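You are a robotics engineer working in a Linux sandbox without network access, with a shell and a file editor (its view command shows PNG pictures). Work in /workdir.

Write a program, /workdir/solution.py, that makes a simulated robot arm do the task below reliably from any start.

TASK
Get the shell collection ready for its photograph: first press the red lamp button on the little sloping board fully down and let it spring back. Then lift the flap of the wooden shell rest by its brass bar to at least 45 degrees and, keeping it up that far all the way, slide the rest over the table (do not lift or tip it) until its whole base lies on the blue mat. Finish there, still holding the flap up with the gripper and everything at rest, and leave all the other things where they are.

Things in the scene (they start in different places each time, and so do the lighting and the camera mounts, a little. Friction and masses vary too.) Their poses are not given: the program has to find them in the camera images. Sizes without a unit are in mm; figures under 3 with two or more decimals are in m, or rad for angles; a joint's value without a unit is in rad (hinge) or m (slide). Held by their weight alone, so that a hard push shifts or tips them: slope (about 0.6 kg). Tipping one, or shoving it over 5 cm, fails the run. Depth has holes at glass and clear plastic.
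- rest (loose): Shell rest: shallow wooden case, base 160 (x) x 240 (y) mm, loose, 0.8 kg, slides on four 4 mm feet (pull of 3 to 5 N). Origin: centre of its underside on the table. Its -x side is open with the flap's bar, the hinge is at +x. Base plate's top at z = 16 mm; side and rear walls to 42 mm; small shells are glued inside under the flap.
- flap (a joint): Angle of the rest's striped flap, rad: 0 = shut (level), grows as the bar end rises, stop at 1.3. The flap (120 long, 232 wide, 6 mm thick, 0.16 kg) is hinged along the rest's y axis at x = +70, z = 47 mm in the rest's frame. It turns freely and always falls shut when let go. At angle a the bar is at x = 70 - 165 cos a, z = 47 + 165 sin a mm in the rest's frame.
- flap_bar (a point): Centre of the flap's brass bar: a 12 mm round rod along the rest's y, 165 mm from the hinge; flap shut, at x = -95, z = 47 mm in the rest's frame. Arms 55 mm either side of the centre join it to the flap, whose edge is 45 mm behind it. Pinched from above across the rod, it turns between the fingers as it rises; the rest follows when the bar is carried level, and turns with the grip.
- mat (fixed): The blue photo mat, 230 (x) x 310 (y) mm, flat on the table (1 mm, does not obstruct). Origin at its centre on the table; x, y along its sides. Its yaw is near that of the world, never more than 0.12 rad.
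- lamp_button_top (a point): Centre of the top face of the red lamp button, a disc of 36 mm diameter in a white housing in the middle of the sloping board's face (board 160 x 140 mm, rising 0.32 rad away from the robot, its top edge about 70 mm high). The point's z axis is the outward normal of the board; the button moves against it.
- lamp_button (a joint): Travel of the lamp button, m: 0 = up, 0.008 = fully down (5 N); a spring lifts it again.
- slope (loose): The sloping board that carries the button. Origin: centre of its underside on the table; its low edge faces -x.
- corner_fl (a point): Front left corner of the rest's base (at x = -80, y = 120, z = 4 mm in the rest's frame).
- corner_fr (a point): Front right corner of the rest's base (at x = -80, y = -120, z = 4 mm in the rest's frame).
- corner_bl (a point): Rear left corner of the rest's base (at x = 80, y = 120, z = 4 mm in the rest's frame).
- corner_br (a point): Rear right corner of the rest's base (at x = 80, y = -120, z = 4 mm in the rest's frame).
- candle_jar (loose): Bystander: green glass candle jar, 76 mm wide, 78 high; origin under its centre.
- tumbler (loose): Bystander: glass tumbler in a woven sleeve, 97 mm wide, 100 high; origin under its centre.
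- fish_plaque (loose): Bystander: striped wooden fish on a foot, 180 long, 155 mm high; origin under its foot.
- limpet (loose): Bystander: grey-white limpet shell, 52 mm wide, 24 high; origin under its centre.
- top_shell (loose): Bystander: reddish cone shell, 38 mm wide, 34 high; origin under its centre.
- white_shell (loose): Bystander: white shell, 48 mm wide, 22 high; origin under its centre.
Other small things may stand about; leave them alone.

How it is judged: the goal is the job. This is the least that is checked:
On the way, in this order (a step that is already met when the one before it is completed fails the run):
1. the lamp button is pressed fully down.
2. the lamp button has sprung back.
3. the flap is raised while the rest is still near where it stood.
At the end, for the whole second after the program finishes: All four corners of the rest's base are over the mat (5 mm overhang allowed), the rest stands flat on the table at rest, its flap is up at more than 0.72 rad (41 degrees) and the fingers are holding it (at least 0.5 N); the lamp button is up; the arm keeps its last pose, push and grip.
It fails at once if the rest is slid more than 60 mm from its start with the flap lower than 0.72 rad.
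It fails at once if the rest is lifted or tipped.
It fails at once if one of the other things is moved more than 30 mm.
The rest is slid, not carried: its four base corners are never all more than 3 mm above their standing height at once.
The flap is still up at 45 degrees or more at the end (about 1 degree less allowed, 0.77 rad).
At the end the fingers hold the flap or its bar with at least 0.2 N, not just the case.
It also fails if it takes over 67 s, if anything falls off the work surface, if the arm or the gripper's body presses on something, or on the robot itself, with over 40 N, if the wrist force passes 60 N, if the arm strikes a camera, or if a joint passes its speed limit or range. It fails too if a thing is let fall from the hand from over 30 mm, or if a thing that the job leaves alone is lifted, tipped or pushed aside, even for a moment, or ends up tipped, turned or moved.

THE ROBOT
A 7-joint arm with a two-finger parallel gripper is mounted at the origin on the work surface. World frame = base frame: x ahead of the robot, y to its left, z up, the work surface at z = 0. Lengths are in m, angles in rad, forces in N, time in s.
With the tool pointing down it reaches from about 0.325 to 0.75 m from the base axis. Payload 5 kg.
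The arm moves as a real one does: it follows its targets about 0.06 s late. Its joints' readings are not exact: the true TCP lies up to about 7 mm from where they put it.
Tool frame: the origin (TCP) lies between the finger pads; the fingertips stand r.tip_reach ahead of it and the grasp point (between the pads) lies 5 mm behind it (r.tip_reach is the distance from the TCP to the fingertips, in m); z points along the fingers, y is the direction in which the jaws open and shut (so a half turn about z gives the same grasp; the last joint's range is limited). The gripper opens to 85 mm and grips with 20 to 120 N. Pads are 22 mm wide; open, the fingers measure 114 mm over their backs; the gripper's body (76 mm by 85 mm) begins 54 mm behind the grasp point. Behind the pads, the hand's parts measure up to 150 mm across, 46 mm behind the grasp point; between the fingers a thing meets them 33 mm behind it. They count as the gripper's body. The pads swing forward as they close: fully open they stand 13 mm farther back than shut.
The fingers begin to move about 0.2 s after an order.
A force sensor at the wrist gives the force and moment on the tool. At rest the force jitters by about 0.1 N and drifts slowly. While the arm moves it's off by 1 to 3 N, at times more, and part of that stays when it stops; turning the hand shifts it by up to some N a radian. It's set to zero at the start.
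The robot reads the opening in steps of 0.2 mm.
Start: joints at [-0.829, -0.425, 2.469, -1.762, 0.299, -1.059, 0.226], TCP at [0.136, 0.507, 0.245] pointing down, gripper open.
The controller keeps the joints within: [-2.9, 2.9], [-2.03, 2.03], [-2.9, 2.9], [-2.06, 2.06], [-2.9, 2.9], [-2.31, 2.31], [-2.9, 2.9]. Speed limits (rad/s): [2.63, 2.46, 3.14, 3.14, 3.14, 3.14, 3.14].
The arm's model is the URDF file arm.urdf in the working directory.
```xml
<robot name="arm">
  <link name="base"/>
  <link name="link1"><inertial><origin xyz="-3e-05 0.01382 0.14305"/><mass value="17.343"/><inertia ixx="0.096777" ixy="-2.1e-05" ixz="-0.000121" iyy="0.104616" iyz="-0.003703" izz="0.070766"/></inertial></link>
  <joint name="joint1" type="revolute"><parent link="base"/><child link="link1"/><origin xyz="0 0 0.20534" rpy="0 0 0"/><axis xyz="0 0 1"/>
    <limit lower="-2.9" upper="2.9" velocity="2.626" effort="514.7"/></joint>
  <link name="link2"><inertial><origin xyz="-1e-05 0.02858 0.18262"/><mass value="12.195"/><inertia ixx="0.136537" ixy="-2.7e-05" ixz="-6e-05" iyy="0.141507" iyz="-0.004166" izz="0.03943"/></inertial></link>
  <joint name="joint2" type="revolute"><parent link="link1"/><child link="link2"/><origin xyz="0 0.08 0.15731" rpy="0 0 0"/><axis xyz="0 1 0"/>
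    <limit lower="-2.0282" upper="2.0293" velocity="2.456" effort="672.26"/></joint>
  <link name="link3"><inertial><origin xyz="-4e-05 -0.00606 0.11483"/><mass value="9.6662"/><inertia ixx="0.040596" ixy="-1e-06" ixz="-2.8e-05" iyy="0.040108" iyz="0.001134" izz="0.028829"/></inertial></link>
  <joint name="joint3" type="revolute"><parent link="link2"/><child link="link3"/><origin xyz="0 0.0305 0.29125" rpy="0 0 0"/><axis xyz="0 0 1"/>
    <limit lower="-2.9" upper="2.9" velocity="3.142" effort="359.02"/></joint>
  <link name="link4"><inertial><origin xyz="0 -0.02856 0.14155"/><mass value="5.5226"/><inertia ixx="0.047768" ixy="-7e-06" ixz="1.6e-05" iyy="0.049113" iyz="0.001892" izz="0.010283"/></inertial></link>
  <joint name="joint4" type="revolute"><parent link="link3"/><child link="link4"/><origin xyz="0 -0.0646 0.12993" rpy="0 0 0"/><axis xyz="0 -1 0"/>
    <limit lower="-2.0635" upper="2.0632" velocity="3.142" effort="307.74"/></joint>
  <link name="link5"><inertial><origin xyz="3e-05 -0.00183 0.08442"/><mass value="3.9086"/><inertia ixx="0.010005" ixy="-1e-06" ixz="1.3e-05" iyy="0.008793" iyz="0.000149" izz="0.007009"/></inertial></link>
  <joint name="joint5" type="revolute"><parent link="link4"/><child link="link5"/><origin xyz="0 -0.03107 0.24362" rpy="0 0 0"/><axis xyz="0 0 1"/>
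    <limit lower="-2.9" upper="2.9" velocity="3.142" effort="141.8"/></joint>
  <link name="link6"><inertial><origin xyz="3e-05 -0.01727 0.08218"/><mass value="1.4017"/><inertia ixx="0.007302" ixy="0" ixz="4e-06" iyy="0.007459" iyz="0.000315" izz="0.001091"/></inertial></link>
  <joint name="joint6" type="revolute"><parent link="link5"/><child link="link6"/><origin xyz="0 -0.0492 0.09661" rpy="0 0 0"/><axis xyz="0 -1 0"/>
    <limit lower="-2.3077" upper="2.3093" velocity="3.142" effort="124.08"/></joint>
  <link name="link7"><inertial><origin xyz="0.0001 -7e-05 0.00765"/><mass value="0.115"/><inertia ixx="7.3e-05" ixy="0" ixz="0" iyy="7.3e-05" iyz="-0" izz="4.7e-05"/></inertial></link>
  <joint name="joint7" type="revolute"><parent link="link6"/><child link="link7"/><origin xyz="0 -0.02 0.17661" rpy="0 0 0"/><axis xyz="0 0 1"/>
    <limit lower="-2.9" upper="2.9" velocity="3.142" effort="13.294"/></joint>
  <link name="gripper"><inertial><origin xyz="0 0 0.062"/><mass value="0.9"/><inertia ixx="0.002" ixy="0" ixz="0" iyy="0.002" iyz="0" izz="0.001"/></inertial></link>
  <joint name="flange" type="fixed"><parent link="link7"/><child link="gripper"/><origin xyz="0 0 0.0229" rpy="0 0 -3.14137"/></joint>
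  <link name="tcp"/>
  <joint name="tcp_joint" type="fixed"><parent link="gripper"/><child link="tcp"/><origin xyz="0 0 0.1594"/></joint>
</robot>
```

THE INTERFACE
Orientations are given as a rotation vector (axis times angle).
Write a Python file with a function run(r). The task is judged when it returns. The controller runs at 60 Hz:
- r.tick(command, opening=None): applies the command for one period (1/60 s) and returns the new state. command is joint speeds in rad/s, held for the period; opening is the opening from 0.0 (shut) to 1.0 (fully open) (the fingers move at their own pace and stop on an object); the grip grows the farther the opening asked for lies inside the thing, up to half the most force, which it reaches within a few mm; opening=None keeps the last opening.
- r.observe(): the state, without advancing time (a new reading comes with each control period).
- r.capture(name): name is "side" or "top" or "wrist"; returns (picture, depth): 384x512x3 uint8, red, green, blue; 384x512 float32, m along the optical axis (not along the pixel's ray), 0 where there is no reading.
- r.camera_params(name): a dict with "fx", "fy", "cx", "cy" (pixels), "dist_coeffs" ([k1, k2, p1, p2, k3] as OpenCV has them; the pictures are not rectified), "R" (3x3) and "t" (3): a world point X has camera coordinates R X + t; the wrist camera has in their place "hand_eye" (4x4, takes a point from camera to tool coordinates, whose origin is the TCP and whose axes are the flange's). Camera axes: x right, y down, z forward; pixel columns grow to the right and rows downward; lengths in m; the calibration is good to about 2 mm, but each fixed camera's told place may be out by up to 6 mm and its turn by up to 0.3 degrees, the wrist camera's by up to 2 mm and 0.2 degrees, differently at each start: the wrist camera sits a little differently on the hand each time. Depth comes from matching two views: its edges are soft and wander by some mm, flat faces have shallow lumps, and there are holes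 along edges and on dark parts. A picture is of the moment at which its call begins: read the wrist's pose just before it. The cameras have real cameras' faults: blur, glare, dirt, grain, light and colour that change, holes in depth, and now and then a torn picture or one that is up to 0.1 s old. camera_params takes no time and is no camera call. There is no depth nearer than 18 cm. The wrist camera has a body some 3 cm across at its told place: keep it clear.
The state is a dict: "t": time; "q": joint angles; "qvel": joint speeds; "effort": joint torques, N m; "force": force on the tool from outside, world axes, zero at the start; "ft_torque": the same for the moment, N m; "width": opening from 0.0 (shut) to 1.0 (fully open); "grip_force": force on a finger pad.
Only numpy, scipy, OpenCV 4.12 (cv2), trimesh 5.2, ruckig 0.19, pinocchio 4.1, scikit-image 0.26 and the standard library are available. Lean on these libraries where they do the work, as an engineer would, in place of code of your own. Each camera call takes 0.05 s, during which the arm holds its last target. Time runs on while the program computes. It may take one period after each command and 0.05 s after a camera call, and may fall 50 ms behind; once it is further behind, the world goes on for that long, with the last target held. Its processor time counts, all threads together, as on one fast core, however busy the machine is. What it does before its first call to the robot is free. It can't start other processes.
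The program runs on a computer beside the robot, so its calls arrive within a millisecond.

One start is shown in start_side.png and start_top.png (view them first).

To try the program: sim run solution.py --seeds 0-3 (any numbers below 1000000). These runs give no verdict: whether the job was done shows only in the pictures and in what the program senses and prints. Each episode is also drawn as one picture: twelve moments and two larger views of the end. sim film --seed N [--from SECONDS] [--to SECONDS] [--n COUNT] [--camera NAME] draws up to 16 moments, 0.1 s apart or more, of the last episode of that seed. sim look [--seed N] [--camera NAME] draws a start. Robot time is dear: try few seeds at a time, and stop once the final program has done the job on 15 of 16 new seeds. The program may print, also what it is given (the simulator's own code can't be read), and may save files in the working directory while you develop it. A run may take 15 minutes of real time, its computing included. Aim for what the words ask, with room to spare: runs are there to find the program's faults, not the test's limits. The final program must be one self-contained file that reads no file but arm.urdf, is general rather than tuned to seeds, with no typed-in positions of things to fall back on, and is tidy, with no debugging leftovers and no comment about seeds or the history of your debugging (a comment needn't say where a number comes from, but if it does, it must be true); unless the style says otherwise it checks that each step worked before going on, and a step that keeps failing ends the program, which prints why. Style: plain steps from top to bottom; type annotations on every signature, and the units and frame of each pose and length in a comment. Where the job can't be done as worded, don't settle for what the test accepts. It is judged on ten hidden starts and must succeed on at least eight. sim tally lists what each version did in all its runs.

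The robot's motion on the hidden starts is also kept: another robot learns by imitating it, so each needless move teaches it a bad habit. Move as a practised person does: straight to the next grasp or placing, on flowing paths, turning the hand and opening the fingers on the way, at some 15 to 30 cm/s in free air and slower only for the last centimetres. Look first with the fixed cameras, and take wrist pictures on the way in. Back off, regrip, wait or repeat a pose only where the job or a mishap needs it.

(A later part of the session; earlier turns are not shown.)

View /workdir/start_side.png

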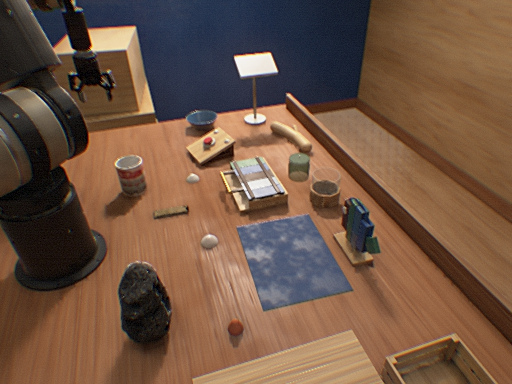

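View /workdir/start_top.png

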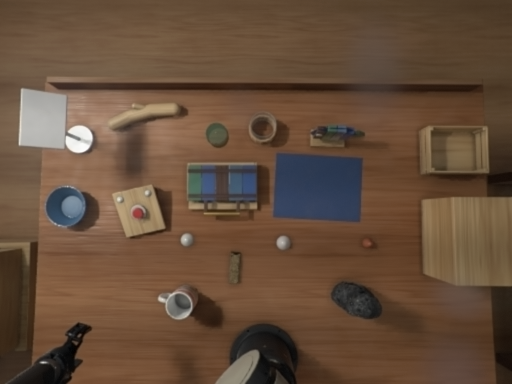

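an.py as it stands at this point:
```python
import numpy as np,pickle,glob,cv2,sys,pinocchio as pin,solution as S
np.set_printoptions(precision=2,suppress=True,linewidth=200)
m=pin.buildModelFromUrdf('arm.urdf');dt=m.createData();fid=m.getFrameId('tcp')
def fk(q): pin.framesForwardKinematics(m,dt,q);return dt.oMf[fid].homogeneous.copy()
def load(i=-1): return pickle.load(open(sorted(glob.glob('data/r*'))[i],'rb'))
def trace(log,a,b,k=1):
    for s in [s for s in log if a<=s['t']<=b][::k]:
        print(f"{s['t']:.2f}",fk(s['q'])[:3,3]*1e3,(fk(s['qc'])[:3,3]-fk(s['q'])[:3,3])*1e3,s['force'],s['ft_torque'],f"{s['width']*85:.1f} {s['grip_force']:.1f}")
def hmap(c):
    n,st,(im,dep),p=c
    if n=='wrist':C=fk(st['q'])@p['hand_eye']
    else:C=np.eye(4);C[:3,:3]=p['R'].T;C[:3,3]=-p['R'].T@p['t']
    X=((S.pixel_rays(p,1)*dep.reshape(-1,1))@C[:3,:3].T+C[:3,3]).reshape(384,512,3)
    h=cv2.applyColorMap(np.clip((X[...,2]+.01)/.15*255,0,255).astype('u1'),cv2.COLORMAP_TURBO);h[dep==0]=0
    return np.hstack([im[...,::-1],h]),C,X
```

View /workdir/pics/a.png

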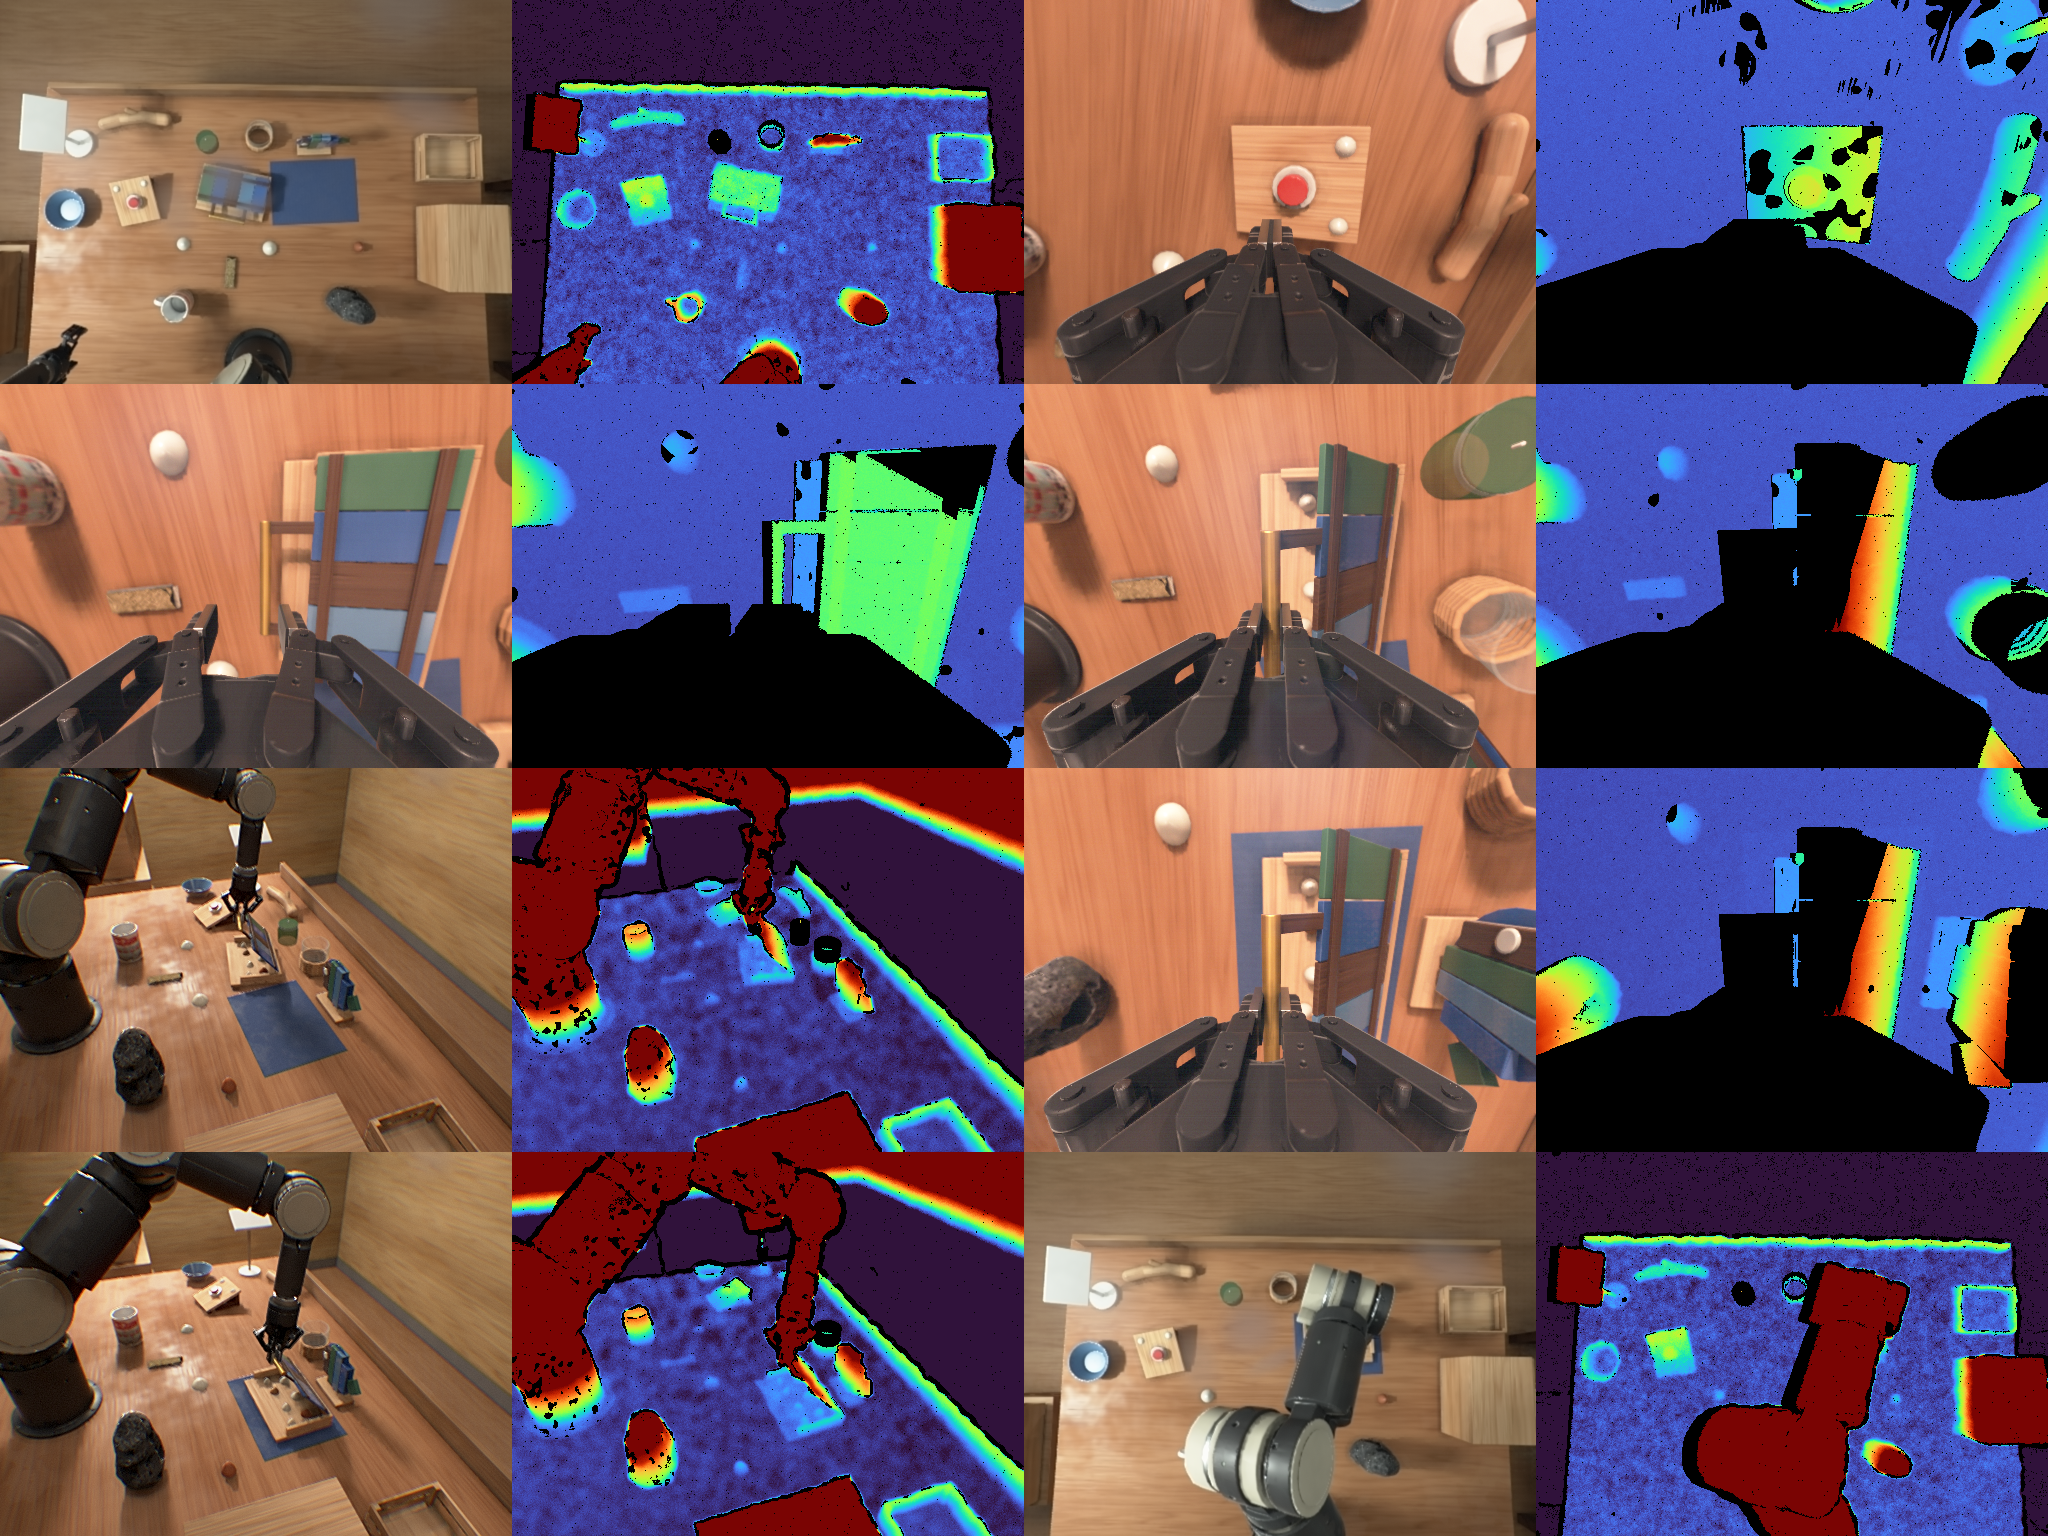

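```bash
cd /workdir; python - <<'E'
from an import *
np.set_printoptions(precision=4)
log,caps=load()
def view(c):
    _,C,X=hmap(c);return S.make_view(*c[2],S.pixel_rays(c[3],1),1,C)
v=view(caps[1]);p=np.array([0.5565,0.4367,0.2065]);x,y=S.to_local(p,v.points);h=v.heights
b=(abs(x)<.065)&(abs(y)<.06)&(np.hypot(x,y)>.04)&~((x>.035)&(abs(y)>.03))
k=np.linalg.lstsq(np.c_[x,y,x*0+1][b],h[b],rcond=None)[0];print('plane',k)
e=(h-np.c_[x,y,x*0+1]@k)*np.cos(.32)
red=(v.colours[:,0]-2*v.colours[:,1]+v.colours[:,2]>110)&(np.hypot(x,y)<.04)
print('red',x[red].mean(),y[red].mean(),h[red].mean(),np.median(e[red]))
s=x*np.cos(.32)+(h-k[2])*np.sin(.32);rr=np.hypot(s,y)
print([(r,round(np.median(e[(rr>r/1e3)&(rr<r/1e3+.002)])*1e3,1)) for r in range(10,34,2)])
def plot(x,z,sel,col):
    im=np.full((450,900,3),255,'u1')
    for g in np.arange(-.12,.11,.02):cv2.line(im,(int(480+g*3500),0),(int(480+g*3500),450),(220,)*3)
    for g in np.arange(0,.13,.02):cv2.line(im,(0,int(430-g*3500)),(900,int(430-g*3500)),(220,)*3)
    u=(480+x[sel]*3500).astype(int);w=(430-z[sel]*3500).astype(int);ok=(u>=0)&(u<900)&(w>=0)&(w<450)
    im[w[ok],u[ok]]=0;return im
o=[plot(x,h,abs(y)<.012,0)]
v=view(caps[2]);x,y=S.to_local(np.array([0.5917,0.0979,-0.1869]),v.points)
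o+=[plot(x,v.heights,abs(y)<.045,0),plot(y,v.heights,(x>-.04)&(x<-.0),0)]
v=view(caps[5]);x,y=S.to_local(np.array([0.6013,-0.1906,0.0551]),v.points)
o+=[plot(x,v.heights,abs(y)<.11,0)]
cv2.imwrite('pics/a.png',np.vstack([np.hstack(o[:2]),np.hstack(o[2:])]))
E
```

View /workdir/pics/a.png

```text
plane [0.3307 0.0009 0.0461]
red -0.008085274619066437 0.0006537801279670175 0.06850130174649612 0.023998201305805173
[(10, np.float64(24.1)), (12, np.float64(24.1)), (14, np.float64(23.7)), (16, np.float64(20.7)), (18, np.float64(13.0)), (20, np.float64(12.3)), (22, np.float64(12.2)), (24, np.float64(10.1)), (26, np.float64(1.3)), (28, np.float64(0.2)), (30, np.float64(0.3)), (32, np.float64(0.1))]
```

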